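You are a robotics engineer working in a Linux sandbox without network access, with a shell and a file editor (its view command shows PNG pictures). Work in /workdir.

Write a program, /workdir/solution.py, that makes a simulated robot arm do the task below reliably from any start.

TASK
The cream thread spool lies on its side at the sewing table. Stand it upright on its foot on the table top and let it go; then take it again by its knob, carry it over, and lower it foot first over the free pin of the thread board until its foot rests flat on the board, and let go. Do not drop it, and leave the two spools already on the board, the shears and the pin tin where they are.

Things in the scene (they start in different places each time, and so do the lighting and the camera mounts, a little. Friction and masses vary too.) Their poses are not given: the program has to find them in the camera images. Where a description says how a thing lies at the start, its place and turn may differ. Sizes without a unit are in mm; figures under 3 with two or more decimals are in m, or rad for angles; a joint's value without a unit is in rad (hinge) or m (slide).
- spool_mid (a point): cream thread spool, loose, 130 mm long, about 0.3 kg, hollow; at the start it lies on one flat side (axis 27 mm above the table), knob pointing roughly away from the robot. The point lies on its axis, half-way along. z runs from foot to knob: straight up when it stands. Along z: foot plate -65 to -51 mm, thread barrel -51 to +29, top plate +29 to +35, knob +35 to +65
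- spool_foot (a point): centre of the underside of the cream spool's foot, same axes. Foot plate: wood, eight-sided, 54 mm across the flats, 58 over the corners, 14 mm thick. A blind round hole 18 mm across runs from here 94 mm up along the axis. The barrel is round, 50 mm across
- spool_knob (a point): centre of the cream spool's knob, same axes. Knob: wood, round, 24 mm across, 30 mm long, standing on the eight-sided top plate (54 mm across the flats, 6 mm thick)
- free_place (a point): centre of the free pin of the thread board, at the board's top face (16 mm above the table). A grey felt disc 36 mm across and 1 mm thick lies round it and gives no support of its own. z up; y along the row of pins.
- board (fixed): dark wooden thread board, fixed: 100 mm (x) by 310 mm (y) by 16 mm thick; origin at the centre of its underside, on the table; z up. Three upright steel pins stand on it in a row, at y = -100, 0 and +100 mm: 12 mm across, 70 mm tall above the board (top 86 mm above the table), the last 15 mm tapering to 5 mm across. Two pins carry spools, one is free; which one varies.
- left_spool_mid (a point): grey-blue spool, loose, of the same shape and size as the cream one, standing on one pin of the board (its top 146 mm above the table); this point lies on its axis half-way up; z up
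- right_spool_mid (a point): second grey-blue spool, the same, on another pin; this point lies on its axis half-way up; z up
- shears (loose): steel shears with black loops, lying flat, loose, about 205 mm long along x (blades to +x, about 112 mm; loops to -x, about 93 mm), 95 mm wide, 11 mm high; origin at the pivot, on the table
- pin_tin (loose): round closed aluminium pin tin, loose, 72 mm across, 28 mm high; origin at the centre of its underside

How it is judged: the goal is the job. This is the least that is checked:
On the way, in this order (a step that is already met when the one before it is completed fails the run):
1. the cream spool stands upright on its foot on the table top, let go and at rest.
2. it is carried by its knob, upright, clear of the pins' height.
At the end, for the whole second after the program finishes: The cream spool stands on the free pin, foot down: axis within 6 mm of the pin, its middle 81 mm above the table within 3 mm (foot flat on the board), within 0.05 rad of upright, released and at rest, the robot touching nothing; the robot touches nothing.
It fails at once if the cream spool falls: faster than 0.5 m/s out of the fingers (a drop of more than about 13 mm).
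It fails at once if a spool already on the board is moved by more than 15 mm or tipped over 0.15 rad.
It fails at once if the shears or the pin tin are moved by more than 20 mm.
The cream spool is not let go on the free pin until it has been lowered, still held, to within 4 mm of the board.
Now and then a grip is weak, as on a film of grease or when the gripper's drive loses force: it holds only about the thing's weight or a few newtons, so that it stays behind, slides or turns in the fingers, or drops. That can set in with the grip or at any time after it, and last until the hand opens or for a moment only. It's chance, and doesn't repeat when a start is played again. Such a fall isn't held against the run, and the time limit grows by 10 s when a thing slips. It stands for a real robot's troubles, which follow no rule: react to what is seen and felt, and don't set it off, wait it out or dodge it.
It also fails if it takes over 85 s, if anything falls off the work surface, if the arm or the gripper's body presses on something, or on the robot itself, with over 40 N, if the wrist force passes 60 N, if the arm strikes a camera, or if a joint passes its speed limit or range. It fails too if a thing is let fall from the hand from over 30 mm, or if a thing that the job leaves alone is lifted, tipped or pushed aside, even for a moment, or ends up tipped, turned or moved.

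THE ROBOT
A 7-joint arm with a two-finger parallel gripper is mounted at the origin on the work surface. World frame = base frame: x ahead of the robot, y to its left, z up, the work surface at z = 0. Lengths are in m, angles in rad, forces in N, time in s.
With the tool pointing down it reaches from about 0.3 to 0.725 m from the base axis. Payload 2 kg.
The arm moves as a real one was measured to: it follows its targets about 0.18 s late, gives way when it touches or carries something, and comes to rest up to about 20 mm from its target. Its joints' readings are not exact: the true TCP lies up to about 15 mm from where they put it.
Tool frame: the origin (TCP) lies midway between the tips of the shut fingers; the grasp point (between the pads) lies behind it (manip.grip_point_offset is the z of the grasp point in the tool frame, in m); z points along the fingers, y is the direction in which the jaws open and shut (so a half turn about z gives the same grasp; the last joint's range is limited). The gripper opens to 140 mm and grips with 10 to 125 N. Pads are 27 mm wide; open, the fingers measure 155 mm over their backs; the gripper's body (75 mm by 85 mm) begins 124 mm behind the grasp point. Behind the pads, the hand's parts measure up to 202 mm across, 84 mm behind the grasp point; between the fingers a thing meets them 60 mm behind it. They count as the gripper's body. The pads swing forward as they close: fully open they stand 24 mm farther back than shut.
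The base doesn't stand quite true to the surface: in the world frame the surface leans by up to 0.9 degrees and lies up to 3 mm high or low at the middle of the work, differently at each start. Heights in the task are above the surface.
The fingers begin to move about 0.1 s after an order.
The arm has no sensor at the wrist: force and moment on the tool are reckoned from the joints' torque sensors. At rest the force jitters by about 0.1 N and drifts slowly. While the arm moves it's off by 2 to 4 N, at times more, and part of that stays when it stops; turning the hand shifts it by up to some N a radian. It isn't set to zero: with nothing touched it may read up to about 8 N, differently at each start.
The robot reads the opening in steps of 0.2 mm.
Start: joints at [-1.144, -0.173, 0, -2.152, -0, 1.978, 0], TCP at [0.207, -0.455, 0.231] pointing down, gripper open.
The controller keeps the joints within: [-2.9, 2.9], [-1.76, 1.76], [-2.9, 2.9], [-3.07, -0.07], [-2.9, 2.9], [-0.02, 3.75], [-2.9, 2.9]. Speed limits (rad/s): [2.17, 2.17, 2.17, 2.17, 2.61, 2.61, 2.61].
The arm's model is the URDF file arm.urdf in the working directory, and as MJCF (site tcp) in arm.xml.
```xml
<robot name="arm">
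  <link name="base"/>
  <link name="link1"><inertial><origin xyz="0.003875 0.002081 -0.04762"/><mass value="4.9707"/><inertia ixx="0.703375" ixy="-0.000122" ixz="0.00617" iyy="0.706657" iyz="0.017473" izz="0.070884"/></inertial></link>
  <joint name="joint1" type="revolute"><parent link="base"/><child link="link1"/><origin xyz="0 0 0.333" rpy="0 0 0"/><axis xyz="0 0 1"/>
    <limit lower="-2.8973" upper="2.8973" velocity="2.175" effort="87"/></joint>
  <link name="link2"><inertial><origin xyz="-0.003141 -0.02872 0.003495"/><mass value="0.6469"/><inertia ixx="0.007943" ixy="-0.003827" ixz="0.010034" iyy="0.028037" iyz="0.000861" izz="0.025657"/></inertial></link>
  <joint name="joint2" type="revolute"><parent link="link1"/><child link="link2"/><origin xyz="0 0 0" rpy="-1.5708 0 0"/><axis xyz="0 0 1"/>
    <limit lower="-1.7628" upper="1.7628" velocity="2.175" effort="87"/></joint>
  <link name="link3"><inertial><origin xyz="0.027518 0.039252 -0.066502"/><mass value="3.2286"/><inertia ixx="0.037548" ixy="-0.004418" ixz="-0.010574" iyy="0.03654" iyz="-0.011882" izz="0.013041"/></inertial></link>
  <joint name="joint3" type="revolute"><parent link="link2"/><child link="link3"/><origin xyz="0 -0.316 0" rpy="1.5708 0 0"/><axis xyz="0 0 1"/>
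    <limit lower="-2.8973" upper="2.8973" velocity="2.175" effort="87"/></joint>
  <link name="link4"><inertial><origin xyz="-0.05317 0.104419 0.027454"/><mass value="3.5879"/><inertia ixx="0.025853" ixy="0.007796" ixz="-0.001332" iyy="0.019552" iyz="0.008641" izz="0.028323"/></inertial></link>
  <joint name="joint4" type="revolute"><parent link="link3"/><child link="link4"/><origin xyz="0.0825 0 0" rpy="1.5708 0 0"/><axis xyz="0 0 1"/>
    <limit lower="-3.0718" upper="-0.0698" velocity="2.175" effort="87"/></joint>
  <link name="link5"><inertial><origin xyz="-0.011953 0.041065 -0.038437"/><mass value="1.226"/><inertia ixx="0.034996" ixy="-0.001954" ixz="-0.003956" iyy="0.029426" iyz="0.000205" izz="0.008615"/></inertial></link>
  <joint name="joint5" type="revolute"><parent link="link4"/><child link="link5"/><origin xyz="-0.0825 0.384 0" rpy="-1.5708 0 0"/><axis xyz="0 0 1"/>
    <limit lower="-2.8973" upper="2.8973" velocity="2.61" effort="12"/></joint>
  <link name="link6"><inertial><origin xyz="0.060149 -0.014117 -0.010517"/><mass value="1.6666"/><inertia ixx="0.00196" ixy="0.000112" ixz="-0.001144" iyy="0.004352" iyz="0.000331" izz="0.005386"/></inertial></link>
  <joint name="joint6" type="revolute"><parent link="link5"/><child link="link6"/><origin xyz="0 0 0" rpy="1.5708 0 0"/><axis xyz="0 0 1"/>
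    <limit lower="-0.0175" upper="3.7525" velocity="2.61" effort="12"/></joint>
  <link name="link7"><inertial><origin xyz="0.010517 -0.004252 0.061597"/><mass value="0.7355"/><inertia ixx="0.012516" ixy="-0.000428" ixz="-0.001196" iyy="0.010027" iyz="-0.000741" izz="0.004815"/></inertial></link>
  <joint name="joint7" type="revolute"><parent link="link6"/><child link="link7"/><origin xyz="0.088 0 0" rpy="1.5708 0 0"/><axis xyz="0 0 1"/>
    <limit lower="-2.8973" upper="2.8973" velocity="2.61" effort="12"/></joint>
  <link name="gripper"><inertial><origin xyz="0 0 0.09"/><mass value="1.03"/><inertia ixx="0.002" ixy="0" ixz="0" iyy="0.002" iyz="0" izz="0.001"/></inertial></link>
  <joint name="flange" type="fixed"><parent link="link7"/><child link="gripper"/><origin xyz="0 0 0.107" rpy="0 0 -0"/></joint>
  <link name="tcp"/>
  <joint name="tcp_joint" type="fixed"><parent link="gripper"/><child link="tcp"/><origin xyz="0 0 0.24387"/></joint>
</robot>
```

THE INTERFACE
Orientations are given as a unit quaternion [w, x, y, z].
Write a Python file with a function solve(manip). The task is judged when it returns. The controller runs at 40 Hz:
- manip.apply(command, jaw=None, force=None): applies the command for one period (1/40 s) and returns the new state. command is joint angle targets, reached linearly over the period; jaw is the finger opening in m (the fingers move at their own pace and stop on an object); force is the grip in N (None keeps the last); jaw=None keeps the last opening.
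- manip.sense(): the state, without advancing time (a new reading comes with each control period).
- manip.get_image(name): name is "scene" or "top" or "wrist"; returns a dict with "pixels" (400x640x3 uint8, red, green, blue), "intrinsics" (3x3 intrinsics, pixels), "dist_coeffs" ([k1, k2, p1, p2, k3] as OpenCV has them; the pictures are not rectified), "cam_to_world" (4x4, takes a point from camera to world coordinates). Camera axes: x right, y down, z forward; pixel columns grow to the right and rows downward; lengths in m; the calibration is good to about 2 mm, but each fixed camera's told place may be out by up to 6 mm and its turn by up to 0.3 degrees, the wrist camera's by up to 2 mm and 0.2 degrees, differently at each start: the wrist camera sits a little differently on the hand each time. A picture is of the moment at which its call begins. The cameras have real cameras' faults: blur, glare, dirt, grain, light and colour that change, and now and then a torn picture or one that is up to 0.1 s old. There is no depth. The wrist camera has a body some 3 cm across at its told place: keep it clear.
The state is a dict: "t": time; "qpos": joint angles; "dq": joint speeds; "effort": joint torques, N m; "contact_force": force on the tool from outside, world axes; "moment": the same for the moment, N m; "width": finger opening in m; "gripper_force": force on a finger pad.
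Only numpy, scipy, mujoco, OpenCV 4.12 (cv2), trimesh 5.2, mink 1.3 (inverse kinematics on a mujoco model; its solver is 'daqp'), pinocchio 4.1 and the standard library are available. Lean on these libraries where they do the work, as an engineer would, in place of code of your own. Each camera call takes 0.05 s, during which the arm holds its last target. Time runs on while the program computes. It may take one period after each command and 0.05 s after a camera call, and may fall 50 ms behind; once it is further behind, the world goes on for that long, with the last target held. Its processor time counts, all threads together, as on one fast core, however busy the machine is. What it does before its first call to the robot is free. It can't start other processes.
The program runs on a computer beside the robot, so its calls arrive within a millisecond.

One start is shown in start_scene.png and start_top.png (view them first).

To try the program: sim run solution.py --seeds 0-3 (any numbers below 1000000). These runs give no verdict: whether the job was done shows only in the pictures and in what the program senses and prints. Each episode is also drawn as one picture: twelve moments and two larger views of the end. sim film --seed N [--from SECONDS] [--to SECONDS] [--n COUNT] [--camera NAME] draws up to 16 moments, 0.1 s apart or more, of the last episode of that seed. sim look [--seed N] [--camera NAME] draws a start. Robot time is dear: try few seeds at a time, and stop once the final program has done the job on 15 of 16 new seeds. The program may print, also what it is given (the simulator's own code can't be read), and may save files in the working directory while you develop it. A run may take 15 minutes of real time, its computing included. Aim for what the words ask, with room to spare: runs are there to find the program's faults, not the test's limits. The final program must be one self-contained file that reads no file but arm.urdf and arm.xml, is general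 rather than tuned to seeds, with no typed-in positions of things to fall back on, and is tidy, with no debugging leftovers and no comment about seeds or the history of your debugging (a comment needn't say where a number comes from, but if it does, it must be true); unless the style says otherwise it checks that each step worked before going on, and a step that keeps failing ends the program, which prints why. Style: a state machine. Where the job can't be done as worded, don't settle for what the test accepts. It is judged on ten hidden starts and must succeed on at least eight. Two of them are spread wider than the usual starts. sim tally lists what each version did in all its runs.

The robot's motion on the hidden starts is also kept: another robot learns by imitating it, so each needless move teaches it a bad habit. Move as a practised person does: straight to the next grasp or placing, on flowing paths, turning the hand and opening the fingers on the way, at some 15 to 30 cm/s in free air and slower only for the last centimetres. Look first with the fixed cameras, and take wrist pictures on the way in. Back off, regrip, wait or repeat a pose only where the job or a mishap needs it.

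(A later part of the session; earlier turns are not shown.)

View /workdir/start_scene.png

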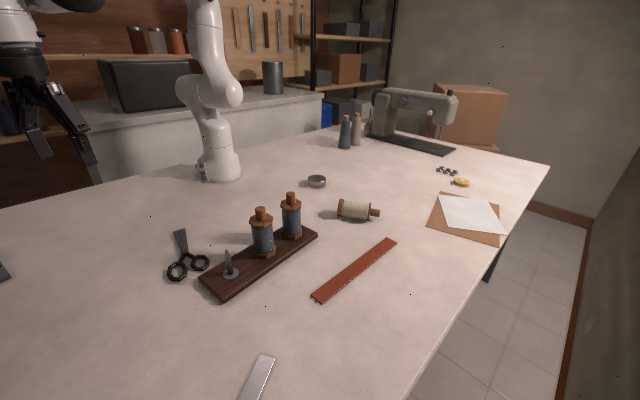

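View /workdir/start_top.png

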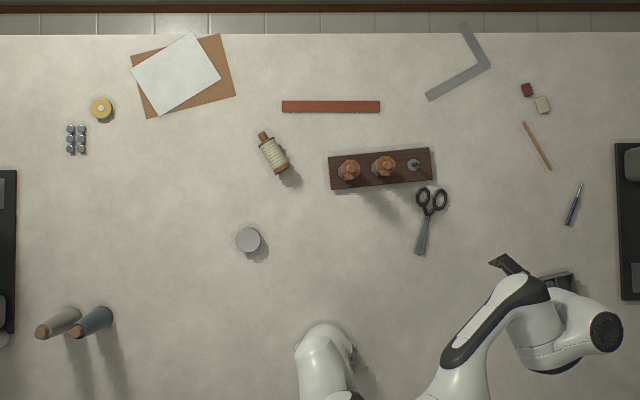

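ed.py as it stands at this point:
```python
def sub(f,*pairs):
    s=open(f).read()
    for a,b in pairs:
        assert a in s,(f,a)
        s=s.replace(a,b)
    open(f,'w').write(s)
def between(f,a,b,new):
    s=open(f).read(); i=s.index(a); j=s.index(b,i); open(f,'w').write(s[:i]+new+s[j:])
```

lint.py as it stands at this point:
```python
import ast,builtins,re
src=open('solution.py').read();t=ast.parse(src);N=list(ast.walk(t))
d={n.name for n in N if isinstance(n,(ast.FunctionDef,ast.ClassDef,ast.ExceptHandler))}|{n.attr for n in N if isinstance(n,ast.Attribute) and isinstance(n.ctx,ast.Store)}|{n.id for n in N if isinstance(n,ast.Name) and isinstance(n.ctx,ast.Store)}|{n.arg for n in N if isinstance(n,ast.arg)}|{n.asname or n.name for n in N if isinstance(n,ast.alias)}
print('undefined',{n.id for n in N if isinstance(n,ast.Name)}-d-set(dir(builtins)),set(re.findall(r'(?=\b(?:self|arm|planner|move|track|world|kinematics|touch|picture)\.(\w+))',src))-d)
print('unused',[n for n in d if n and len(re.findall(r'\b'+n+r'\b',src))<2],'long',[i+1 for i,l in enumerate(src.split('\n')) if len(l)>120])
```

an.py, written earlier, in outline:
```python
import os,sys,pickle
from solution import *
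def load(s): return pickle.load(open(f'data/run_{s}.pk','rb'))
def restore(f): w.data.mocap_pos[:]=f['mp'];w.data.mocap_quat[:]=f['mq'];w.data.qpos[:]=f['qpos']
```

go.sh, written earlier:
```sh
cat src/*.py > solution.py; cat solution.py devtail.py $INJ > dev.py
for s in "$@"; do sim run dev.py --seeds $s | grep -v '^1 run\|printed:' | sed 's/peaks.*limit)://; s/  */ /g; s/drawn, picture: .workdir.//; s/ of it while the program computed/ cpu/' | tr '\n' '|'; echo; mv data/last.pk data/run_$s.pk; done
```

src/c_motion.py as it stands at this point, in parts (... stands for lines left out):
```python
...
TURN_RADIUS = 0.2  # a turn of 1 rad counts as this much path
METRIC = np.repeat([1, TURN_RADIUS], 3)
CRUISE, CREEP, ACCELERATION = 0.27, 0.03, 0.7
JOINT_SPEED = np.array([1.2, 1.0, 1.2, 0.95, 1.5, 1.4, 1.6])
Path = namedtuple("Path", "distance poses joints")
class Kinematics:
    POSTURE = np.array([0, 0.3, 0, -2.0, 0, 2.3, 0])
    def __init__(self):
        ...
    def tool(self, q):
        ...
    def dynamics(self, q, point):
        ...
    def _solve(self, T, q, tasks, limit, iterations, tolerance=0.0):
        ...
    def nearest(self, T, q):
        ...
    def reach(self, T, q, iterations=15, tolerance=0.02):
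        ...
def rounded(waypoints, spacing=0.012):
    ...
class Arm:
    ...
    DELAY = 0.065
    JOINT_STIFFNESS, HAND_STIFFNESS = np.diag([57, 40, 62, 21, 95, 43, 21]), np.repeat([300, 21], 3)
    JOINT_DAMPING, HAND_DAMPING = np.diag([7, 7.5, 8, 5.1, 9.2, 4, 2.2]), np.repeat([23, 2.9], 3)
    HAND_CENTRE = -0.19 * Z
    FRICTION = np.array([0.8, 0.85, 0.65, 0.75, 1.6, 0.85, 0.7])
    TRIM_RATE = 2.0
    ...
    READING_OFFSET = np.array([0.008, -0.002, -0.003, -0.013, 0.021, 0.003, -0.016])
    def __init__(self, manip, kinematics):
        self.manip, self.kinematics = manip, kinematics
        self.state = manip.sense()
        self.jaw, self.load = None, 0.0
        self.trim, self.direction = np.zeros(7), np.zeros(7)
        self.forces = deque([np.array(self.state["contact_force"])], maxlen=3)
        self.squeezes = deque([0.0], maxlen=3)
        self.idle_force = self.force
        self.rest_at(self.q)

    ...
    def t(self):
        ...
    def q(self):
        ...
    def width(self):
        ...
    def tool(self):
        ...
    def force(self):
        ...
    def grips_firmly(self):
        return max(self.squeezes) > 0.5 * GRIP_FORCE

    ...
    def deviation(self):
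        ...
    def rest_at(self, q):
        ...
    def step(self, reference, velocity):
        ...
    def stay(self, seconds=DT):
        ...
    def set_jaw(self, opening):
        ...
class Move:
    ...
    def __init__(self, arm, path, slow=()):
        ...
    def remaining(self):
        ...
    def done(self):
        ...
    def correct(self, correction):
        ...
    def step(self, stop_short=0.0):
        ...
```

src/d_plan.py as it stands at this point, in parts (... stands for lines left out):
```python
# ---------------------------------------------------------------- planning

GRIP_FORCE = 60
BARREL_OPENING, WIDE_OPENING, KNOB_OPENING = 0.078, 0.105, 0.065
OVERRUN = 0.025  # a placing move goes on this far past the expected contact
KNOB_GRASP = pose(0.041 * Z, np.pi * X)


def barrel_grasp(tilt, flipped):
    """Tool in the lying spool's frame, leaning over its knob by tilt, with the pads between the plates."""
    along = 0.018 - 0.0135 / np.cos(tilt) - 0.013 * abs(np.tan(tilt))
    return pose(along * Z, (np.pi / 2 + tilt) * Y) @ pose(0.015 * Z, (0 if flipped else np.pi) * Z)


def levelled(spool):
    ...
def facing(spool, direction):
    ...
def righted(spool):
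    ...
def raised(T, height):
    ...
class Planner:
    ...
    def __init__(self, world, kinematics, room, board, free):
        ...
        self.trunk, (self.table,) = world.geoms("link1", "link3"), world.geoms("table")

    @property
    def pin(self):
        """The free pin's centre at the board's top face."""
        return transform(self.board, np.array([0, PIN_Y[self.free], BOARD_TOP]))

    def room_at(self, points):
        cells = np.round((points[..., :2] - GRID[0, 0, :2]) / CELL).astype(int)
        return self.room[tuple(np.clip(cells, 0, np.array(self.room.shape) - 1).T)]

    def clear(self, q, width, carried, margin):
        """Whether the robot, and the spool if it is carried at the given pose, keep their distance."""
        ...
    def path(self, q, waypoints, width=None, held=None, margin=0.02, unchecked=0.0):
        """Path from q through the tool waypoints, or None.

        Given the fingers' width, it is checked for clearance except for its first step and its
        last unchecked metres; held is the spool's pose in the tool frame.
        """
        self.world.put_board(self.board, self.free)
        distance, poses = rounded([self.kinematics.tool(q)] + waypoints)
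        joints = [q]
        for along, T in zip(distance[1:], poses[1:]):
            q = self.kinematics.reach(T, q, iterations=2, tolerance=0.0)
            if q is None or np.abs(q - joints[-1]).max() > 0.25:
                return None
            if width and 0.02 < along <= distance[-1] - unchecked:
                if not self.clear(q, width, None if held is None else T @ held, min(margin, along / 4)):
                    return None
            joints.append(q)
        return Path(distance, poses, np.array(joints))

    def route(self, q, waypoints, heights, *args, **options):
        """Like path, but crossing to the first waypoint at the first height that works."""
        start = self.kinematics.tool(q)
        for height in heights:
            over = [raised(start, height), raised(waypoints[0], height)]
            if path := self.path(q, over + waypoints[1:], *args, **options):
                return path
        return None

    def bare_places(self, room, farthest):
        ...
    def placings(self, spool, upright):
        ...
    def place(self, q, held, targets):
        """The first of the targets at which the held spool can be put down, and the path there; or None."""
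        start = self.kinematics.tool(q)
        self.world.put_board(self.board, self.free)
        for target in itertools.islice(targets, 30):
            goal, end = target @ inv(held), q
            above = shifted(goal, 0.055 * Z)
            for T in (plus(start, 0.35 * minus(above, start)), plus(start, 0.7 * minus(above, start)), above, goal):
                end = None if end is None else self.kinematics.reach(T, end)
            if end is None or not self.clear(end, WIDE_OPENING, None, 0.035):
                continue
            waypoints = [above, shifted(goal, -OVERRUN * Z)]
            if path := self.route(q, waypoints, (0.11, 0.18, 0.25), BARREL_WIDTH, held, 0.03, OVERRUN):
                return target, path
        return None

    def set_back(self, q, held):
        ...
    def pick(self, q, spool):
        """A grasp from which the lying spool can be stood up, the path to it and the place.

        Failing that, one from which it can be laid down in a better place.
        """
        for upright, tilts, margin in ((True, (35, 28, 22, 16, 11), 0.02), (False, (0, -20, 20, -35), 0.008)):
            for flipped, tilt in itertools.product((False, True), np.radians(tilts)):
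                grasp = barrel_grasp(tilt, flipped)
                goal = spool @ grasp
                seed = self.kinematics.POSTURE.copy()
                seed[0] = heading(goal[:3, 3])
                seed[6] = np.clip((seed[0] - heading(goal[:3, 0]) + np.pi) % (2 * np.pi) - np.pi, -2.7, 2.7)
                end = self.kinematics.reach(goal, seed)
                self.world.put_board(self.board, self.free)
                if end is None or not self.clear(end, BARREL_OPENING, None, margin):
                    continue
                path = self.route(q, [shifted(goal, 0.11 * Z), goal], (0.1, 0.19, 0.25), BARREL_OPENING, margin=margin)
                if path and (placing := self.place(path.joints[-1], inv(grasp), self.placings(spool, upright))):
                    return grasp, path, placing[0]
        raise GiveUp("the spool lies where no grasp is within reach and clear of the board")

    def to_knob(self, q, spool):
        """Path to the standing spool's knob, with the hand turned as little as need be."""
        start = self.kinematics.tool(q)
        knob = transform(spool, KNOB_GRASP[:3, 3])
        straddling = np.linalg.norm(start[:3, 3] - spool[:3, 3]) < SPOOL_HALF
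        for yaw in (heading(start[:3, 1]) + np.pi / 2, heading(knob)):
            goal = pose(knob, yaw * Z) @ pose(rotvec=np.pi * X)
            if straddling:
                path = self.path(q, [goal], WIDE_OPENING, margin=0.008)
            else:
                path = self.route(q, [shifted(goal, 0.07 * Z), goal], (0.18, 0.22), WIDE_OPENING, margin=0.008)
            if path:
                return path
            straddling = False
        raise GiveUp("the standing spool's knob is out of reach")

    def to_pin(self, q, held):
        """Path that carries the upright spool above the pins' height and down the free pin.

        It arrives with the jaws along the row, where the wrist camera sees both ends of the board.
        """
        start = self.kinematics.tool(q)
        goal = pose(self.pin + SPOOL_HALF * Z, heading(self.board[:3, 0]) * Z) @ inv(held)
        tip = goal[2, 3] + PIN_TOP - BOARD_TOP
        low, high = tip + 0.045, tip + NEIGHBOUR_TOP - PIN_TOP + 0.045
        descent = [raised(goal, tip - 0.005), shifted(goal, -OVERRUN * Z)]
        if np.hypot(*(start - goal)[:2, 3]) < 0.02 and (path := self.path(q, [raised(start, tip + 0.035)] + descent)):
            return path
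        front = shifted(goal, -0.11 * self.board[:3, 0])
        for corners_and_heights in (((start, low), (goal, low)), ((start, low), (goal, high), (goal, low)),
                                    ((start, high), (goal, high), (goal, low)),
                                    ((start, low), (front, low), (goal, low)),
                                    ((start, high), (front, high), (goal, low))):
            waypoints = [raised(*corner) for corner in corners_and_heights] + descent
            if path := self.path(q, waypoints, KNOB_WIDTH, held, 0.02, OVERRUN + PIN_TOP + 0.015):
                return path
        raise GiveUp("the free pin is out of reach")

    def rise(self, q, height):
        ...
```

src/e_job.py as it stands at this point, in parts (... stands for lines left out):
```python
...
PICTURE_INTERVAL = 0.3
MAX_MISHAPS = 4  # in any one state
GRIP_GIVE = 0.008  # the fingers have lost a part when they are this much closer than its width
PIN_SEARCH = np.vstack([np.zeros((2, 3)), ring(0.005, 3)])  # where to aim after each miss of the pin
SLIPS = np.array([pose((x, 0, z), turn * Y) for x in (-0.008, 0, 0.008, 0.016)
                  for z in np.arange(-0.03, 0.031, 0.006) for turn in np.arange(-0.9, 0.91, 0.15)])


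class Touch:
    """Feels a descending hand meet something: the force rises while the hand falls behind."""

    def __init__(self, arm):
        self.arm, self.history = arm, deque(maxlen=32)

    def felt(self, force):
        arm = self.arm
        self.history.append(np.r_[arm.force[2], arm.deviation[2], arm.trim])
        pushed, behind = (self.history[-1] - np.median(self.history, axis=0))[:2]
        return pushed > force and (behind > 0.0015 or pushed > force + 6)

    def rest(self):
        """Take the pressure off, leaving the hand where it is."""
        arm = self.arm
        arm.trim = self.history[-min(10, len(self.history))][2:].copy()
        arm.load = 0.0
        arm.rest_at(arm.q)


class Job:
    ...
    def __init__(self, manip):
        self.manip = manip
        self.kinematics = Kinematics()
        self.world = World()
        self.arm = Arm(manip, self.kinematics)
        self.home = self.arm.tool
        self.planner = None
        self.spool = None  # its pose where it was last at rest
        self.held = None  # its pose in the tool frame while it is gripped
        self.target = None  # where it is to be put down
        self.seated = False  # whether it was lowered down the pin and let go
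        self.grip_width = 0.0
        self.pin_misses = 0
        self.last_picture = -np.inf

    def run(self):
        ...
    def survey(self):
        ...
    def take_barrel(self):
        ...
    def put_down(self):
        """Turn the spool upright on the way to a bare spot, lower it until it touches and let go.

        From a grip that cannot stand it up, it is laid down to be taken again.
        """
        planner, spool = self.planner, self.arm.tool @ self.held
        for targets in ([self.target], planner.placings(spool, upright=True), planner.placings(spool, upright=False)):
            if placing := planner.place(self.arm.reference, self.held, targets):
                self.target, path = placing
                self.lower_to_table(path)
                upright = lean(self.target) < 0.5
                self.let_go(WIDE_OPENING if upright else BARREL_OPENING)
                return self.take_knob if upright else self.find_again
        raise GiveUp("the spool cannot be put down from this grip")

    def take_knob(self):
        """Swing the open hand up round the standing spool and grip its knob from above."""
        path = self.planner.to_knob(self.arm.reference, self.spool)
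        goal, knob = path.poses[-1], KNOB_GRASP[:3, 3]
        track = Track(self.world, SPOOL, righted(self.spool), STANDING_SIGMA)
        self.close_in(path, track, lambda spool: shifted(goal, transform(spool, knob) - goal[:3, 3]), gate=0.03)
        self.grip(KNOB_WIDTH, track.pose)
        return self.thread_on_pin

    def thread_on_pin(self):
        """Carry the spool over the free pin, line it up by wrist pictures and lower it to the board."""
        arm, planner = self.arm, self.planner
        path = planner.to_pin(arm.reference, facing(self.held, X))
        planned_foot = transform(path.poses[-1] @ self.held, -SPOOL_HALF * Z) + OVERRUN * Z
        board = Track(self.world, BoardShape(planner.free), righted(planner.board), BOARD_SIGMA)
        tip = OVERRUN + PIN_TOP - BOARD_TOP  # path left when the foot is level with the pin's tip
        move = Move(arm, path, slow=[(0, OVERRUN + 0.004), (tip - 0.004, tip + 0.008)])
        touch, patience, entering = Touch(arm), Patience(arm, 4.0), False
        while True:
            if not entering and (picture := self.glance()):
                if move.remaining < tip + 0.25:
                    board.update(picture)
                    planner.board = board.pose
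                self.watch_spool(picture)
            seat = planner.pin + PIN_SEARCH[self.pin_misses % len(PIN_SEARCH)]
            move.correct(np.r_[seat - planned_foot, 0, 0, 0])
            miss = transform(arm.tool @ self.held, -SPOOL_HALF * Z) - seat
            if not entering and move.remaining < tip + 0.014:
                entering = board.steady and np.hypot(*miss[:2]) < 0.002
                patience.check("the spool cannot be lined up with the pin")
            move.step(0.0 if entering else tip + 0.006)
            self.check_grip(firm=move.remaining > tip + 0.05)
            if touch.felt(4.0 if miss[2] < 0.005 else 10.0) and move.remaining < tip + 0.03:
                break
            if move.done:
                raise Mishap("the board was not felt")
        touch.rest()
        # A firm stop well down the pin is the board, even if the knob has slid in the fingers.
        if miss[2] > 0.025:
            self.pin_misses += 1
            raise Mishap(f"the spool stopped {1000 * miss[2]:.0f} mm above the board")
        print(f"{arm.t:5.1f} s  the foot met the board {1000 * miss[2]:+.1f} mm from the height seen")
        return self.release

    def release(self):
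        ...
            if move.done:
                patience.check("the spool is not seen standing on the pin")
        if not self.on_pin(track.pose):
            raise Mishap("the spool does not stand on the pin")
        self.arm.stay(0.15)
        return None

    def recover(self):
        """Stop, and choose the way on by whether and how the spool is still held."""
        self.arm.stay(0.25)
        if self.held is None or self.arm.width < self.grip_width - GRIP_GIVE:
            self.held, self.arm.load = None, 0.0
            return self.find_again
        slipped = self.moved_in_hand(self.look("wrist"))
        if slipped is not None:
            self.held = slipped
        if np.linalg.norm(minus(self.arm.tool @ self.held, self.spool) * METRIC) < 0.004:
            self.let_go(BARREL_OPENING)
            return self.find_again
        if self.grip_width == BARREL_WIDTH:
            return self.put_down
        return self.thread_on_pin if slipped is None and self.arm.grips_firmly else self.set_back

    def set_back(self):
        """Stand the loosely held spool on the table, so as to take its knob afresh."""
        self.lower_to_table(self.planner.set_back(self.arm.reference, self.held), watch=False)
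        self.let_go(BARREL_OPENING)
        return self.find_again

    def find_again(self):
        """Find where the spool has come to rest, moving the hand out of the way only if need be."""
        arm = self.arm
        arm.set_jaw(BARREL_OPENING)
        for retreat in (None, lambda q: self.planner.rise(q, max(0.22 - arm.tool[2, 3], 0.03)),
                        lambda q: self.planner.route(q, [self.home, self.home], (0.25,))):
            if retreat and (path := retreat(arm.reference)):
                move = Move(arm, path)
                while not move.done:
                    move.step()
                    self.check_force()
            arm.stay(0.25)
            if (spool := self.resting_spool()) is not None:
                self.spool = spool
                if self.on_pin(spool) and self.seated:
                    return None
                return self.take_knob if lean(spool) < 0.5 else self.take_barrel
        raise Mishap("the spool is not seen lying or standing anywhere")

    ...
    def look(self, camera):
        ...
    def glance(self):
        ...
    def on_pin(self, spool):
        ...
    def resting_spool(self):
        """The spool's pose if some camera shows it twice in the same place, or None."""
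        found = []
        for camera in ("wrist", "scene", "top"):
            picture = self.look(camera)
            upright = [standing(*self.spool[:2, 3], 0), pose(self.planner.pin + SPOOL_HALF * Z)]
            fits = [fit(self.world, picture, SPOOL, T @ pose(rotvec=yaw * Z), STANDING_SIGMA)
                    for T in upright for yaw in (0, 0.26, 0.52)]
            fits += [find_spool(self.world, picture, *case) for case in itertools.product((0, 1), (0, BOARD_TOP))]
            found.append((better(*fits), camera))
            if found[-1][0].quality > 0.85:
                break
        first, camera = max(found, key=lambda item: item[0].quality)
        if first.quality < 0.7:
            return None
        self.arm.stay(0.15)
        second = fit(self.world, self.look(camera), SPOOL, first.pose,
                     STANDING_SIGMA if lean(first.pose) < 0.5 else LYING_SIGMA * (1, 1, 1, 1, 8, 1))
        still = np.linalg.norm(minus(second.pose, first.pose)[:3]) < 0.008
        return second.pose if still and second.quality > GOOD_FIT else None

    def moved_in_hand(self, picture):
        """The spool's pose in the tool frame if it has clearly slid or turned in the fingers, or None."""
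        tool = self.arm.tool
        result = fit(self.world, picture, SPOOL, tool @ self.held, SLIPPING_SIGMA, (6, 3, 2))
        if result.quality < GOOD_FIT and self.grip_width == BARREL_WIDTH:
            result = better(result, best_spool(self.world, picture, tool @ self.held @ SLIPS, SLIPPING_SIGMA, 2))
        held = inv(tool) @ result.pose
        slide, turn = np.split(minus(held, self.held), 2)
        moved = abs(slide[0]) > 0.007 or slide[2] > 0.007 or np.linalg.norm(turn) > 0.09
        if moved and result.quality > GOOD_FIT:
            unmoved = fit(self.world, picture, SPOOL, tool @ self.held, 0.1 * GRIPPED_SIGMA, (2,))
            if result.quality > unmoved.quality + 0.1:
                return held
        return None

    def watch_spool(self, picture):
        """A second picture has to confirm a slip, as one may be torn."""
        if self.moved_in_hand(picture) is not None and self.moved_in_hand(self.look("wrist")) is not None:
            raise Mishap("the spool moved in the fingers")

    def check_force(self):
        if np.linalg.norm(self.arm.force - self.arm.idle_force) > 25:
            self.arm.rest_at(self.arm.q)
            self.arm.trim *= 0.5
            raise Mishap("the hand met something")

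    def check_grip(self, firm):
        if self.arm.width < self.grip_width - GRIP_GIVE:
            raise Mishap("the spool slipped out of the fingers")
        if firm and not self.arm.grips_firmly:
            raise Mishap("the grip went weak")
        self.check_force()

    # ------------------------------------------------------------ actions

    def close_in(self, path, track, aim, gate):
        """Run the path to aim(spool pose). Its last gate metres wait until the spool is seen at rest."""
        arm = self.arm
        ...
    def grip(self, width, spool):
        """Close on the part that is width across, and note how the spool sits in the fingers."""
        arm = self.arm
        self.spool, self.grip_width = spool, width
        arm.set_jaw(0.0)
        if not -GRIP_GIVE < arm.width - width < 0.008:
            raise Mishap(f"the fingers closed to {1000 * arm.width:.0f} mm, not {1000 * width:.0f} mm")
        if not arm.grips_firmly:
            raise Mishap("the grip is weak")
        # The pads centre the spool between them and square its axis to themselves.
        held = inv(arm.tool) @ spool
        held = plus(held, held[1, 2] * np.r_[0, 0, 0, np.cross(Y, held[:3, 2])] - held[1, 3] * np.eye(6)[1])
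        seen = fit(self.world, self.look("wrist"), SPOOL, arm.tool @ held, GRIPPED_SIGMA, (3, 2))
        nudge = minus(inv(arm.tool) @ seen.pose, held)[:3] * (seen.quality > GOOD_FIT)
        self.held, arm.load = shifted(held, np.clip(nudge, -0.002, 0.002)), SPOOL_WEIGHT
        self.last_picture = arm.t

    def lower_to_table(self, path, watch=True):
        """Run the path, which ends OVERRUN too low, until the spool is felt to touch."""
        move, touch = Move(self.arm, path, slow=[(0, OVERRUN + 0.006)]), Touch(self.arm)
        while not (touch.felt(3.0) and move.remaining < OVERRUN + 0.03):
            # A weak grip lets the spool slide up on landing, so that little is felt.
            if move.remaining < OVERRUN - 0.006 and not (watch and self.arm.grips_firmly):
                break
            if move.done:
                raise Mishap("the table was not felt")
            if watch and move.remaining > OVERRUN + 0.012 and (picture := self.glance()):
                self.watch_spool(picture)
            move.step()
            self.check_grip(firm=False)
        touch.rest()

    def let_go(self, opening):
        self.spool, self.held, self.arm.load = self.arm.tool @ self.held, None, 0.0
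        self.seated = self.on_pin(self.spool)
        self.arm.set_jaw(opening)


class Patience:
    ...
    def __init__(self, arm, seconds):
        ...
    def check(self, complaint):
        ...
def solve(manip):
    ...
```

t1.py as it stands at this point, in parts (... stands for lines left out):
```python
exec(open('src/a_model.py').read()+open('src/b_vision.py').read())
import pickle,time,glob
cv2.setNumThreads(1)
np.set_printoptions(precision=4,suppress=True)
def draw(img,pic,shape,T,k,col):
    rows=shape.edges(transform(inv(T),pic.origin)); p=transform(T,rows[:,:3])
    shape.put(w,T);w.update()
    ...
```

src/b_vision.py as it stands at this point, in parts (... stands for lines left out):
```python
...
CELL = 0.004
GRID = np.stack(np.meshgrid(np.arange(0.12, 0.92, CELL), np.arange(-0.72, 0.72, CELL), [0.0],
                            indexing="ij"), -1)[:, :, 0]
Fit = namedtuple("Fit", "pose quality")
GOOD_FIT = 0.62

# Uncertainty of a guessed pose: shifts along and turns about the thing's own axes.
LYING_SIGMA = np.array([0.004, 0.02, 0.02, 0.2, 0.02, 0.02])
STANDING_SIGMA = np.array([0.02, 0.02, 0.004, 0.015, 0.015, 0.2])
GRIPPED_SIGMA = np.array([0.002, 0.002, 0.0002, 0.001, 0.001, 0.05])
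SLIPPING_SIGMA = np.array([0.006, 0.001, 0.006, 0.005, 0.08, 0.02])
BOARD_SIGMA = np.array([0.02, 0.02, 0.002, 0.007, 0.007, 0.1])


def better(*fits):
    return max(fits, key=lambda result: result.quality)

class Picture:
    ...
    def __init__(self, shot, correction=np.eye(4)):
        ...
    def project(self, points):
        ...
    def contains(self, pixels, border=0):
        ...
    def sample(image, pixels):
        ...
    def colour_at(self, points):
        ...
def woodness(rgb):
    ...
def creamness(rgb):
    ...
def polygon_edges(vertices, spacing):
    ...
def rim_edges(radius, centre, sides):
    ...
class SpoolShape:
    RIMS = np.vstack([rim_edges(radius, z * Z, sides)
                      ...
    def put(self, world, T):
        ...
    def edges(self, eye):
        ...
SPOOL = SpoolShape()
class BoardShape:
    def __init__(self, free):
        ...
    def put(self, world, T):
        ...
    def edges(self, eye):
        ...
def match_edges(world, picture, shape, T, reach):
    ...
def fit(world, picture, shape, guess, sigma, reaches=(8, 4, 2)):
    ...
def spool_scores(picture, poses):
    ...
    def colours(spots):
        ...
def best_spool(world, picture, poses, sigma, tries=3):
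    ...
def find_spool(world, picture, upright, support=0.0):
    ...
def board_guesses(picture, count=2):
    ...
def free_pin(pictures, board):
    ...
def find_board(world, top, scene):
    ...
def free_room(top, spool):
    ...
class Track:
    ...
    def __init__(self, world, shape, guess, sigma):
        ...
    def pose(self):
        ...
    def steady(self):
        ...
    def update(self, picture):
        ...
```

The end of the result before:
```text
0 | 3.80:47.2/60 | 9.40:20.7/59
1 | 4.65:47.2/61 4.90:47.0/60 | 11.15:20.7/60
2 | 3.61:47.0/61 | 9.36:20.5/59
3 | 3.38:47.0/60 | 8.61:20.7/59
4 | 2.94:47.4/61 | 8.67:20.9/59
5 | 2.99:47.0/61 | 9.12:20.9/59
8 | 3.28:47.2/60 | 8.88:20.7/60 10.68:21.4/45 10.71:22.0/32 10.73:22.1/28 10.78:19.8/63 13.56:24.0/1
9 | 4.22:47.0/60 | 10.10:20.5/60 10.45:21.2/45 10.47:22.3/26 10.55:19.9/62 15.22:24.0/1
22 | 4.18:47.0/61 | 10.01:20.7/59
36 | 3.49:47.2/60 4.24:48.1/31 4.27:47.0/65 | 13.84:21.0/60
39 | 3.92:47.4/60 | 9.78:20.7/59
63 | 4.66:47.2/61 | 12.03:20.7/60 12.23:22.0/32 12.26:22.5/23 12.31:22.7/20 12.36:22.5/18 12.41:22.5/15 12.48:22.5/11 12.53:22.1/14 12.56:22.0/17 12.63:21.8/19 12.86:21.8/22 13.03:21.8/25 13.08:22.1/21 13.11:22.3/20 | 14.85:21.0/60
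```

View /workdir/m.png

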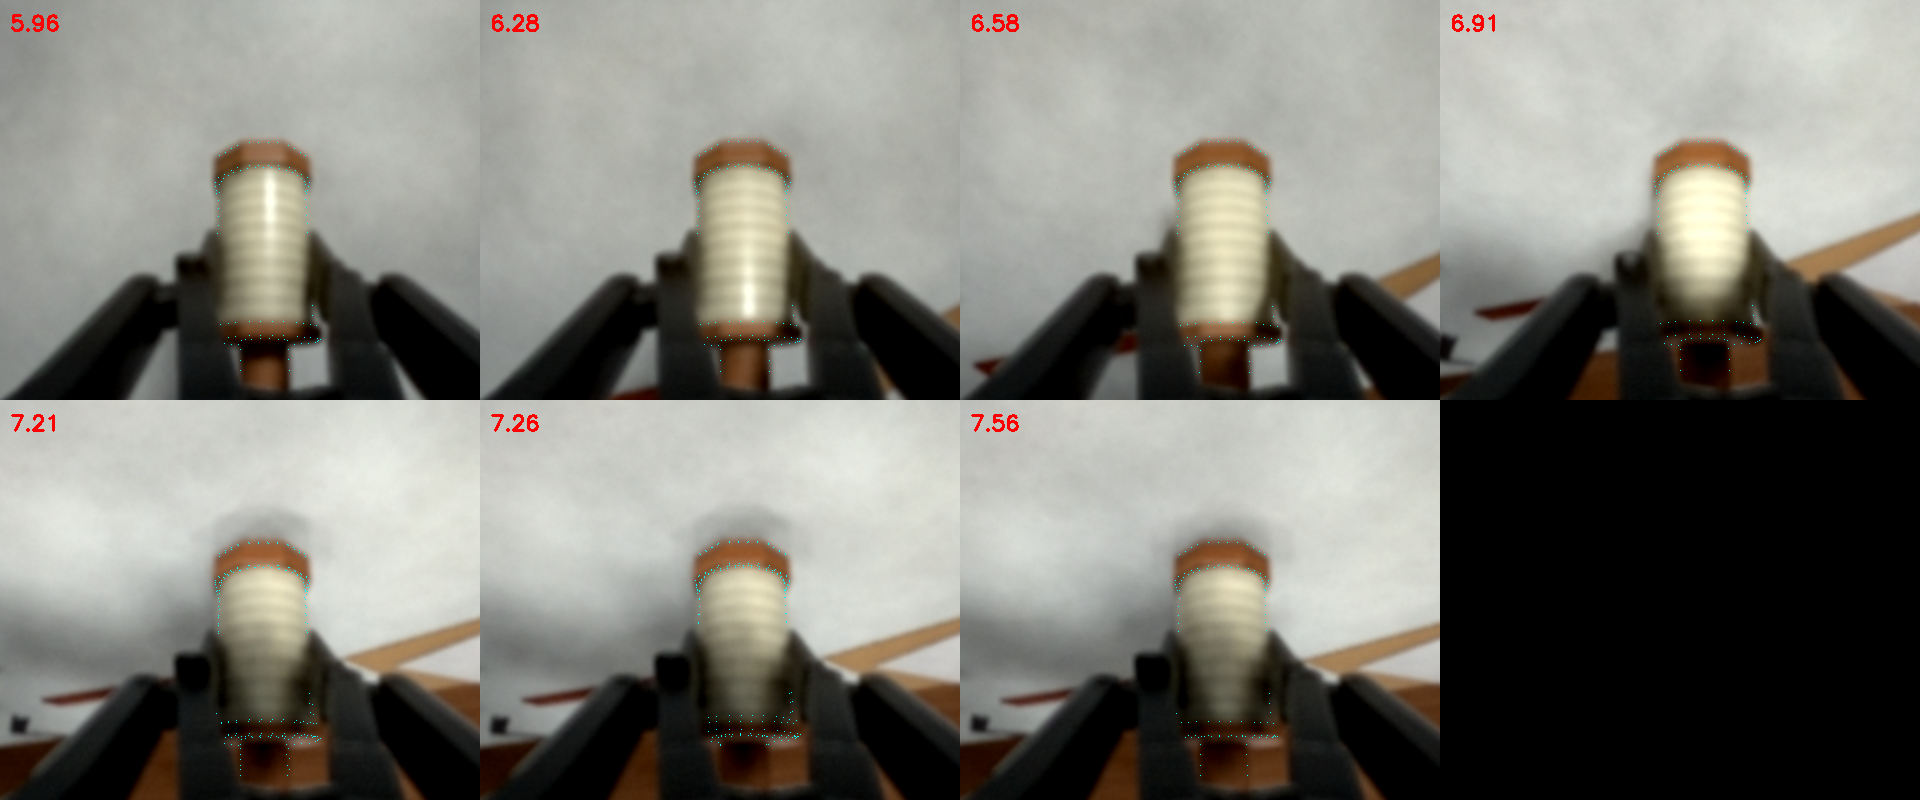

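```bash
cd /workdir; python - <<'E'
from ed import *
sub('src/c_motion.py',("deque([0.0], maxlen=3)","deque([0.0], maxlen=6)"),("0.5 * GRIP_FORCE\n",'''0.6 * GRIP_FORCE

    @property
    def grip_faltered(self):
        """Whether the squeeze has just fallen off."""
        return self.squeezes[-1] < 0.8 * GRIP_FORCE <= self.squeezes[-2]
'''))
sub('src/d_plan.py',('''        start = self.kinematics.tool(q)
        for height in heights:
''','''        start, goal = self.kinematics.tool(q), waypoints[-1]
        way = minus(goal, start)
        already_above = np.hypot(*way[:2]) < 0.015 and np.linalg.norm(way[3:]) < 0.3
        if already_above and (path := self.path(q, [raised(goal, start[2, 3] - 0.005), goal], *args, **options)):
            return path
        for height in heights:
'''))
f='src/e_job.py'
between(f,"class Touch","    def rest",'''class Touch:
    """Feels a descending hand meet something: the force rises, and the hand falls behind and stalls."""

    def __init__(self, arm):
        self.arm, self.history = arm, deque(maxlen=44)

    def felt(self, force):
        arm = self.arm
        self.history.append(np.r_[arm.force[2], arm.deviation[2], arm.tool[2, 3], arm.trim])
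        pushed, behind = (self.history[-1] - np.median(self.history, axis=0))[:2]
        stalled = len(self.history) > 8 and np.ptp(np.array(self.history)[-5:, 2]) < 0.0012
        return pushed > force and behind > 0.002 and stalled

''')
between(f,"    def moved_in_hand","    def check_force",'''    def moved_in_hand(self, picture):
        """The spool's pose in the tool frame if it has slid or turned far in the fingers, or None."""
        tool = self.arm.tool
        result = fit(self.world, picture, SPOOL, tool @ self.held, SLIPPING_SIGMA, (6, 3, 2))
        if result.quality < 0.5 and self.grip_width == BARREL_WIDTH:
            result = better(result, best_spool(self.world, picture, tool @ self.held @ SLIPS, SLIPPING_SIGMA, 2))
        held = inv(tool) @ result.pose
        slide, turn = np.split(minus(held, self.held), 2)
        moved = abs(slide[0]) > 0.008 or slide[2] > 0.016 or np.linalg.norm(turn) > 0.17
        return held if moved and result.quality > GOOD_FIT else None

    def watch_spool(self, picture):
        """Follow how the spool sits in the fingers. A slip must show twice, as a picture may be torn."""
        if self.resettled and self.arm.grips_firmly:
            result = fit(self.world, picture, SPOOL, self.arm.tool @ self.held, RESETTLED_SIGMA, (5, 3, 2))
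            if result.quality > GOOD_FIT:
                self.held, self.resettled = inv(self.arm.tool) @ result.pose, False
        self.slips_seen = 0 if self.moved_in_hand(picture) is None else self.slips_seen + 1
        if self.slips_seen == 2:
            self.slips_seen = 0
            raise Mishap("the spool moved in the fingers")

''')
between(f,"    def recover","    def find_again",'''    def recover(self):
        """Stop, and choose the way on by whether and how the spool is still held."""
        arm = self.arm
        arm.stay(0.2)
        if self.held is None or arm.width < self.grip_width - GRIP_GIVE:
            self.held, arm.load = None, 0.0
            return self.find_again
        slipped = self.moved_in_hand(self.look("wrist"))
        if slipped is not None:
            self.held = slipped
        if self.grip_width == KNOB_WIDTH:
            return self.thread_on_pin if slipped is None and arm.grips_firmly else self.set_back
        if not arm.grips_firmly and lean(arm.tool @ self.held) > 1.2:
            self.target = self.spool
        return self.put_down

    def set_back(self):
        """Stand the loosely held spool on the table, so as to take its knob afresh."""
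        self.lower_to_table(self.planner.set_back(self.arm.reference, self.held), careful=False)
        self.let_go(BARREL_OPENING)
        return self.find_again

''')
between(f,"    def lower_to_table","    def let_go",'''    def lower_to_table(self, path, careful):
        """Run the path, which ends OVERRUN too low, until the spool is felt to touch.

        If careful, a slip on the way or a grip that is weak from the outset is a mishap.
        """
        move, touch = Move(self.arm, path, slow=[(0, OVERRUN + 0.005)]), Touch(self.arm)
        while not (touch.felt(3.0) and move.remaining < OVERRUN + 0.03):
            # In a weak grip the spool slides up on landing, so that little is felt.
            if move.done or (move.remaining < OVERRUN - 0.004 and not self.arm.grips_firmly):
                self.arm.stay(0.2)
                break
            if careful and move.remaining > OVERRUN + 0.012 and (picture := self.glance()):
                self.watch_spool(picture)
            move.step()
            self.check_grip(firm=careful and move.position < 0.08 < move.remaining - 0.15)
        touch.rest()

''')
sub(f,("[2:].copy()","[3:].copy()"),('''                self.lower_to_table(path)
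                upright = lean(self.target) < 0.5
''','''                upright = lean(self.target) < 0.5
                self.lower_to_table(path, careful=upright and self.arm.grips_firmly)
'''),("firm=careful and move.position < 0.08 < move.remaining - 0.15","firm=careful and move.position < 0.08"),
('''            raise Mishap("the grip went weak")
''','''            raise Mishap("the grip went weak")
        if self.arm.grip_faltered and not self.resettled:
            print(f"{self.arm.t:5.1f} s  the grip faltered")
            self.resettled = True
            # A slide along the line of sight hardly shows in the pictures, so allow for one.
            if self.grip_width == KNOB_WIDTH:
                self.held = shifted(self.held, 0.005 * Z)
'''),
("        self.pin_misses = 0\n","        self.resettled = False  # whether it may have shifted since it was last seen in the fingers\n        self.slips_seen = self.pin_misses = 0\n"),
("        self.last_picture = arm.t\n","        self.last_picture, self.resettled = arm.t, False\n"),
("        planned_foot = transform(path.poses[-1] @ self.held, -SPOOL_HALF * Z) + OVERRUN * Z\n",""),
("            move.correct(np.r_[seat - planned_foot, 0, 0, 0])\n            miss = transform(arm.tool @ self.held, -SPOOL_HALF * Z) - seat\n",
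"            foot = transform(self.held, -SPOOL_HALF * Z)\n            move.correct(np.r_[seat - OVERRUN * Z - transform(path.poses[-1], foot), 0, 0, 0])\n            miss = transform(arm.tool, foot) - seat\n"),
("move.remaining < tip + 0.014","move.remaining < tip + 0.018"),("else tip + 0.006","else tip + 0.008"),("(tip - 0.004, tip + 0.008)","(tip - 0.005, tip + 0.006)"))
sub('src/b_vision.py',("SLIPPING_SIGMA =","RESETTLED_SIGMA = np.array([0.002, 0.0002, 0.0002, 0.001, 0.02, 0.005])\nSLIPPING_SIGMA ="))
E
cat > inj.py <<'E'
_n,_after,_dur=eval(open('inj.txt').read())
_ap=_M.apply; _S=dict(n=0,prev=False,t=None)
def _inj(s,c,jaw=None,force=None):
    st=s.m.sense(); g=st['gripper_force']>40
    if g and not _S['prev']:
        _S['n']+=1
        if _S['n']==_n: _S['t']=st['t']+_after; _S['w']=st['width']
    _S['prev']=g
    if _S['t'] and 0<=st['t']-_S['t']<_dur: jaw=_S['w']+.012
    return _ap(s,c,jaw,force)
_M.apply=_inj
E
bash go.sh; python lint.py; bash go.sh 36; for x in "63 1,1.0,.4" "6 2,0.0,.5" "7 2,1.2,.3" "10 2,2.0,.3"; do set -- $x; echo $2 > inj.txt; INJ=inj.py bash go.sh $1; done
```

```text
undefined set() {'xml'}
unused [] long []
seed 36: ran (15.98 s, 0.06 s cpu)| {'wrist_N': 5.14, 'joint_speed': 0.7}| 0.0 s survey| 0.0 s take_barrel| 3.7 s put_down| 6.6 s take_knob| 8.6 s thread_on_pin| 13.6 s the foot met the board -0.2 mm from the height seen| 13.6 s release| Done: the cream spool stands on the free pin.|seed 36 pics/film_36_36.png|
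seed 63: ran (22.99 s, 0.24 s cpu)| {'wrist_N': 5.79, 'joint_speed': 0.79}| 0.0 s survey| 0.0 s take_barrel| 4.7 s put_down| 5.8 s the grip faltered| 6.2 s put_down did not work: the spool slipped out of the fingers| 6.2 s recover| 6.4 s find_again| 7.4 s take_barrel| 9.8 s put_down| 13.3 s take_knob| 15.3 s thread_on_pin| 18.4 s the grip faltered| 20.5 s the foot met the board +1.4 mm from the height seen| 20.5 s release| Done: the cream spool stands on the free pin.|seed 63 pics/film_37_63.png|
seed 6: ran (17.84 s, 0.24 s cpu)| {'wrist_N': 11.46, 'joint_speed': 0.81}| 0.0 s survey| 0.0 s take_barrel| 3.3 s put_down| 6.7 s take_knob| 8.8 s thread_on_pin| 8.9 s the grip faltered| 9.0 s thread_on_pin did not work: the grip went weak| 9.0 s recover| 9.2 s set_back| 9.8 s find_again| 10.5 s take_knob| 11.5 s thread_on_pin| 15.4 s the foot met the board -0.3 mm from the height seen| 15.4 s release| Done: the cream spool stands on the free pin.|seed 6 pics/film_38_6.png|
seed 7: ran (26.97 s, 0.27 s cpu)| {'wrist_N': 5.27, 'joint_speed': 0.81}| 0.0 s survey| 0.0 s take_barrel| 4.4 s put_down| 7.5 s take_knob| 9.6 s thread_on_pin| 10.8 s the grip faltered| 11.0 s thread_on_pin did not work: the grip went weak| 11.0 s recover| 11.2 s find_again| 12.2 s take_barrel| 14.7 s put_down| 16.1 s the grip faltered| 17.8 s take_knob| 19.8 s thread_on_pin| 24.5 s the foot met the board -0.1 mm from the height seen| 24.5 s release| Done: the cream spool stands on the free pin.|seed 7 pics/film_39_7.png|
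seed 10: ran (13.78 s, 0.36 s cpu)| {'wrist_N': 5.41, 'joint_speed': 0.81}| 0.0 s survey| 0.0 s take_barrel| 3.2 s put_down| 6.5 s take_knob| 8.6 s thread_on_pin| 10.7 s the grip faltered| 10.8 s thread_on_pin did not work: the grip went weak| 10.8 s recover| 11.0 s set_back| 11.1 s set_back did not work: the spool slipped out of the fingers| 11.1 s recover| 11.2 s find_again| 12.4 s take_knob| Giving up: the standing spool's knob is out of reach|seed 10 pics/film_40_10.png|
```

View /workdir/pics/film_40_10.png

```bash
cd /workdir; python an.py 10 f 11.2 13 | cut -c1-75 | grep -v "q0.[0-4]"; python an.py 10 m 12 13 8
```

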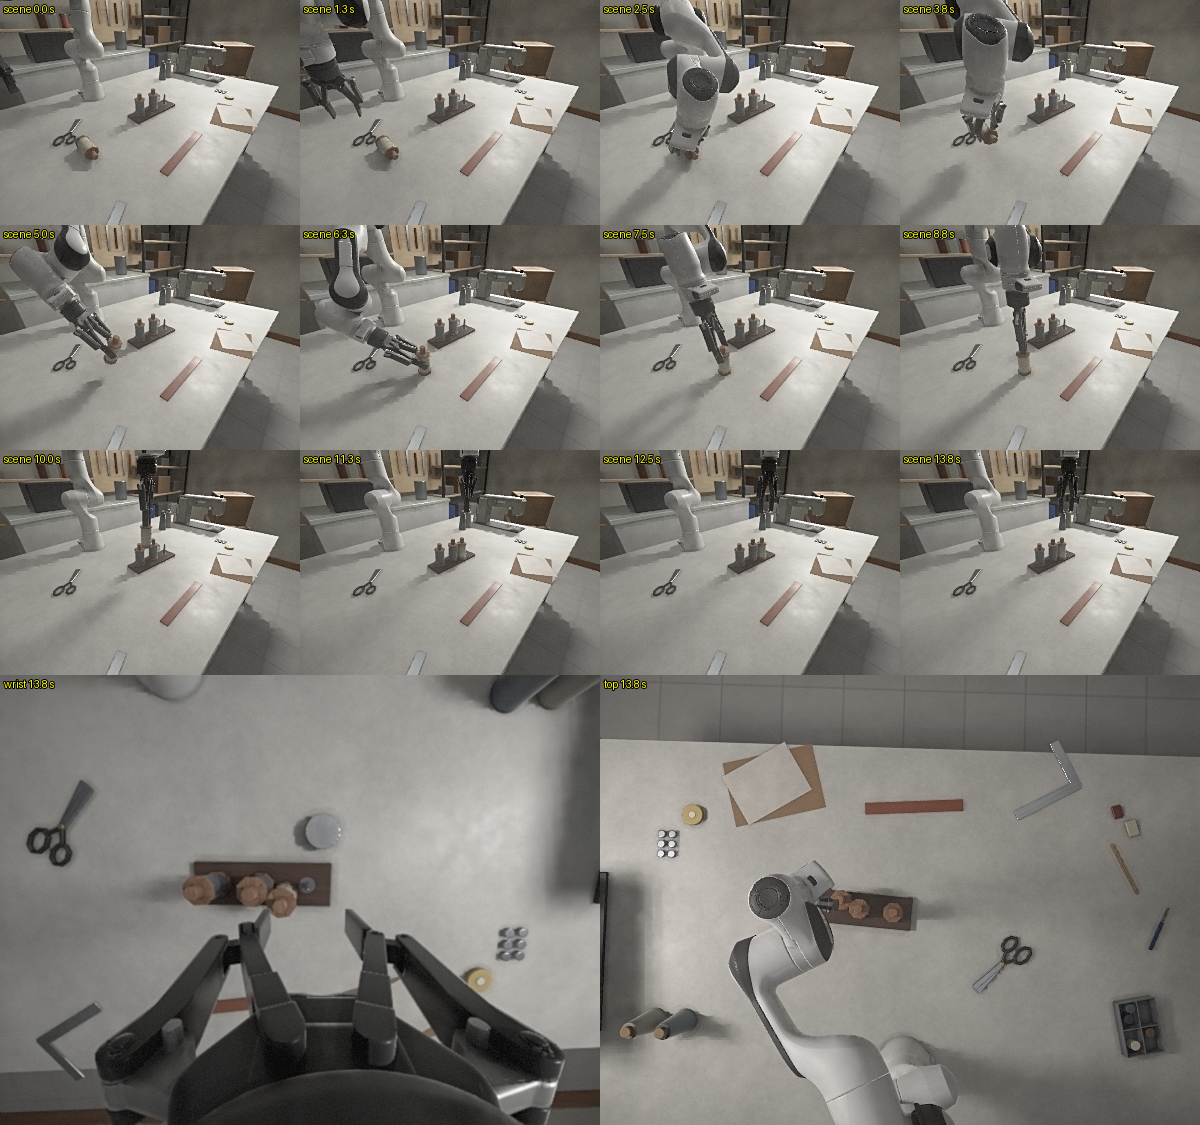

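```text
12.07 scene None q0.92 [465.  209.8  76.7] [-0.2 -0.4 57.3] | hand [  9.2  
12.07 scene None q0.88 [465.7 209.5  76.9] [-0.2 -0.4 57.3] | hand [  9.9  
12.07 scene None q0.91 [465.4 210.   76.8] [-0.2 -0.4 57.3] | hand [  9.6  
12.07 scene None q0.51 [775.7 314.8  29.1] [-15.7  55.1  -0.1] | hand [313.
12.07 scene None q0.93 [449.5 229.4  65.8] [-0.1 -0.2 57.3] | hand [ -7.3  
12.07 scene None q0.88 [453.8 224.7  68.2] [-0.4 -0.3 57.3] | hand [ -2.8  
12.07 scene None q0.93 [446.8 232.8  64.2] [-0.1 -0.2 57.3] | hand [-10.2  
12.07 scene None q0.89 [468.4 205.7  78.9] [-0.2 -0.4 57.3] | hand [ 12.9  
12.07 scene None q0.88 [470.2 203.4  80.1] [-0.2 -0.4 57.3] | hand [ 14.7  
12.07 scene None q0.90 [468.6 205.5  79. ] [-0.2 -0.4 57.3] | hand [ 13.   
12.37 scene None q0.93 [448.  231.6  64.7] [-0.2 -0.4 57.3] | hand [ -9.4  
12.24 [459.1 238.4 279.9] v2 [ 0.2 -0.4 -2.1] 0.2° [1.  2.3 3.2] 78.0 0
```

```bash
cd /workdir; python - <<'E'
from ed import *
f='src/d_plan.py'
between(f,"    def to_knob","    def to_pin",'''    def to_knob(self, q, spool, width):
        """Path to the standing spool's knob, with the hand turned as little as need be, and the opening."""
        start = self.kinematics.tool(q)
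        knob = transform(spool, KNOB_GRASP[:3, 3])
        straddling = np.linalg.norm(start[:3, 3] - spool[:3, 3]) < SPOOL_HALF
        for opening, turn in itertools.product((width, KNOB_OPENING), (0, 0.5, -0.5, 1, -1, 1.5, -1.5)):
            goal = pose(knob, (heading(start[:3, 1]) + np.pi / 2 + turn) * Z) @ pose(rotvec=np.pi * X)
            if straddling and not turn:
                path = self.path(q, [goal], opening, margin=0.006)
            else:
                path = self.route(q, [shifted(goal, 0.07 * Z), goal], (0.18, 0.22), opening, margin=0.006)
            if path and self.clear(path.joints[-1], opening, None, 0.006):
                return path, opening
        raise GiveUp("the standing spool's knob is out of reach")

''')
sub(f,("def barrel_grasp(tilt, flipped):","def barrel_grasp(tilt, flipped, depth):"),("pose(0.015 * Z, (0 if","pose(depth * Z, (0 if"),
("for upright, tilts, margin in ((True, (35, 28, 22, 16, 11), 0.02), (False, (0, -20, 20, -35), 0.008)):","for upright, tilts, depth, margin in BARREL_GRASPS:"),("barrel_grasp(tilt, flipped)\n","barrel_grasp(tilt, flipped, depth)\n"),
("KNOB_GRASP = pose(0.041 * Z, np.pi * X)\n","""KNOB_GRASP = pose(0.040 * Z, np.pi * X)
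# In order of preference: to stand it up?, tilts in degrees, fingertips' depth past the axis, clearance.
BARREL_GRASPS = [(True, (35, 28, 22, 16, 11), 0.015, 0.02), (False, (0, -20, 20, -35), 0.015, 0.008),
                 (False, (0, -12, 12), 0.006, 0.002)]
"""),("0.078, 0.105, 0.065","0.078, 0.105, 0.06"),
("""                if not self.clear(q, width, None if held is None else T @ held, min(margin, along / 4)):
""","""                # Straight up or down is allowed even where the start is tight.
                aside = np.linalg.norm(np.delete(METRIC * minus(T, poses[0]), 2))
                if not self.clear(q, width, None if held is None else T @ held, min(margin, aside / 2 - 0.005)):
"""),
("((start, high), (front, high), (goal, low))):","((start, high), (front, high), (goal, low)),\n                                    ((start, low), (start, high), (goal, high), (goal, low))):"),
("    def room_at",'''    def supports(self, spool):
        """Whether the spool's height suits a rest on the table or the board at its place."""
        beyond = (np.abs(transform(inv(self.board), spool[:3, 3])) - BOARD_HALF)[:2].max()
        underside = spool[2, 3] - (SPOOL_HALF if lean(spool) < 0.5 else LYING_HEIGHT)
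        return abs(beyond - 0.01) < 0.015 or (underside > BOARD_TOP / 2) == (beyond < 0)

    def room_at'''))
sub('src/e_job.py',("path = self.planner.to_knob(self.arm.reference, self.spool)","path, self.arm.jaw = self.planner.to_knob(self.arm.reference, self.spool, self.arm.jaw)"),
("found.append((better(*fits), camera))","fits = [Fit(T, quality * self.planner.supports(T)) for T, quality in fits]\n            found.append((better(*fits), camera))"))
E
bash go.sh; python lint.py; for x in "10 2,2.0,.3" "11 2,3.9,.3" "12 1,1.9,.4" "13 1,0.0,.6"; do set -- $x; echo $2 > inj.txt; INJ=inj.py bash go.sh $1; done
cat > t10.py <<'E'
from an import *
import time,collections
rng=np.random.default_rng(int(sys.argv[2])); anyyaw=sys.argv[1]=='any'; q0=np.array([-1.144,-.173,0,-2.152,0,1.978,0]); C=collections.Counter(); ts=[]
while len(ts)<120:
    sg=rng.choice([-1,1]); B=pose((rng.uniform(.34,.62),sg*rng.uniform(.05,.42),0),rng.uniform(-.75,.75)*Z); free=rng.integers(3)
    S=lying(rng.uniform(.38,.68),-sg*rng.uniform(0,.38),rng.uniform(-3.14,3.14) if anyyaw else rng.uniform(-1.25,1.25))
    d=lambda p:np.linalg.norm(np.maximum(np.abs(transform(inv(B),p))-BOARD_HALF,0)[...,:2],axis=-1)
    room=np.minimum.reduce([d(GRID),np.linalg.norm(GRID-(.33,.27,0),axis=-1)-.045,np.linalg.norm(GRID-(.35,-.28,0),axis=-1)-.1,.76-GRID[...,0]]).clip(0)
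    P=Planner(w,k,room,B,free)
    if d(transform(S,np.outer([-.06,0,.05],Z))).min()<.05 or np.hypot(*S[:2,3])>.725 or np.hypot(*P.pin[:2])>.73: continue
    t=time.time()
    try:
        g,p,tg=P.pick(q0,S); dt=time.time()-t; key=(lean(tg)<.1,round(np.degrees(-np.arcsin(g[2,2]))))
        if key[0]:
            _,p=P.place(p.joints[-1],inv(g),[tg]); p,_=P.to_knob(p.joints[-3],tg,.105); p=P.to_pin(p.joints[-1],inv(KNOB_GRASP)); P.rise(p.joints[-3],.06)
        else: print('lay',S[:2,3]*100,np.degrees(heading(S[:3,2])).round(),'r%.2f'%np.hypot(*S[:2,3]),d(S[:3,3]).round(2))
    except GiveUp as e: key=str(e)[:25]; dt=time.time()-t; print(key,S[:2,3]*100,np.degrees(heading(S[:3,2])).round(),d(S[:3,3]).round(2),P.pin*100,free)
    C[str(key)]+=1; ts.append(dt)
print(C,np.percentile(ts,[50,90,100]))
E
OMP_NUM_THREADS=1 python t10.py n 0 > a.txt & OMP_NUM_THREADS=1 python t10.py n 2 > c.txt & OMP_NUM_THREADS=1 python t10.py any 1 | tail -4; wait; cat a.txt c.txt
```

```text
undefined set() {'xml'}
unused [] long []
seed 10: ran (21.12 s, 0.3 s cpu)| {'wrist_N': 10.65, 'joint_speed': 0.81}| 0.0 s survey| 0.0 s take_barrel| 3.2 s put_down| 6.5 s take_knob| 8.6 s thread_on_pin| 10.6 s the grip faltered| 10.7 s thread_on_pin did not work: the grip went weak| 10.7 s recover| 10.9 s set_back| 11.0 s set_back did not work: the spool slipped out of the fingers| 11.0 s recover| 11.2 s find_again| 12.3 s take_knob| 14.4 s thread_on_pin| 18.7 s the foot met the board -3.3 mm from the height seen| 18.7 s release| Done: the cream spool stands on the free pin.|seed 10 pics/film_41_10.png|
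seed 11: ran (21.67 s, 0.37 s cpu)| {'wrist_N': 7.87, 'joint_speed': 0.75}| 0.0 s survey| 0.0 s take_barrel| 3.2 s put_down| 7.4 s take_knob| 9.6 s thread_on_pin| 13.6 s the grip faltered| 13.9 s thread_on_pin did not work: the spool slipped out of the fingers| 13.9 s recover| 14.2 s find_again| 15.3 s take_knob| 16.5 s thread_on_pin| 19.2 s the foot met the board -3.4 mm from the height seen| 19.2 s release| Done: the cream spool stands on the free pin.|seed 11 pics/film_42_11.png|
seed 12: ran (16.28 s, 0.08 s cpu)| {'wrist_N': 10.21, 'joint_speed': 0.79}| 0.0 s survey| 0.0 s take_barrel| 4.3 s put_down| 6.2 s the grip faltered| 7.1 s take_knob| 9.2 s thread_on_pin| 13.9 s the foot met the board +7.6 mm from the height seen| 13.9 s release| Done: the cream spool stands on the free pin.|seed 12 pics/film_43_12.png|
seed 13: ran (20.2 s, 0.35 s cpu)| {'wrist_N': 7.45, 'joint_speed': 0.8}| 0.0 s survey| 0.0 s take_barrel| 4.6 s put_down| 4.7 s the grip faltered| 4.8 s put_down did not work: the grip went weak| 4.8 s recover| 5.0 s put_down| 5.6 s find_again| 6.2 s take_barrel| 7.2 s put_down| 10.2 s take_knob| 12.3 s thread_on_pin| 17.8 s the foot met the board -1.0 mm from the height seen| 17.8 s release| Done: the cream spool stands on the free pin.|seed 13 pics/film_44_13.png|
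the free pin is out of re [65.4  5.6] 170.0 0.28 [29.5 -3.2  1.6] 2
Counter({'(np.True_, 35)': 92, '(np.True_, 22)': 11, '(np.True_, 28)': 10, '(np.True_, 16)': 5, '(np.True_, 11)': 1, 'the free pin is out of re': 1}) [0.2 1.2 2.6]
Counter({'(np.True_, 35)': 93, '(np.True_, 28)': 13, '(np.True_, 22)': 9, '(np.True_, 16)': 3, '(np.True_, 11)': 2}) [0.1 0.2 0.4]
the free pin is out of re [64.9  6.7] 61.0 0.27 [29.6  2.8  1.6] 2
Counter({'(np.True_, 35)': 90, '(np.True_, 28)': 13, '(np.True_, 22)': 12, '(np.True_, 16)': 4, 'the free pin is out of re': 1}) [0.1 0.2 0.5]
```

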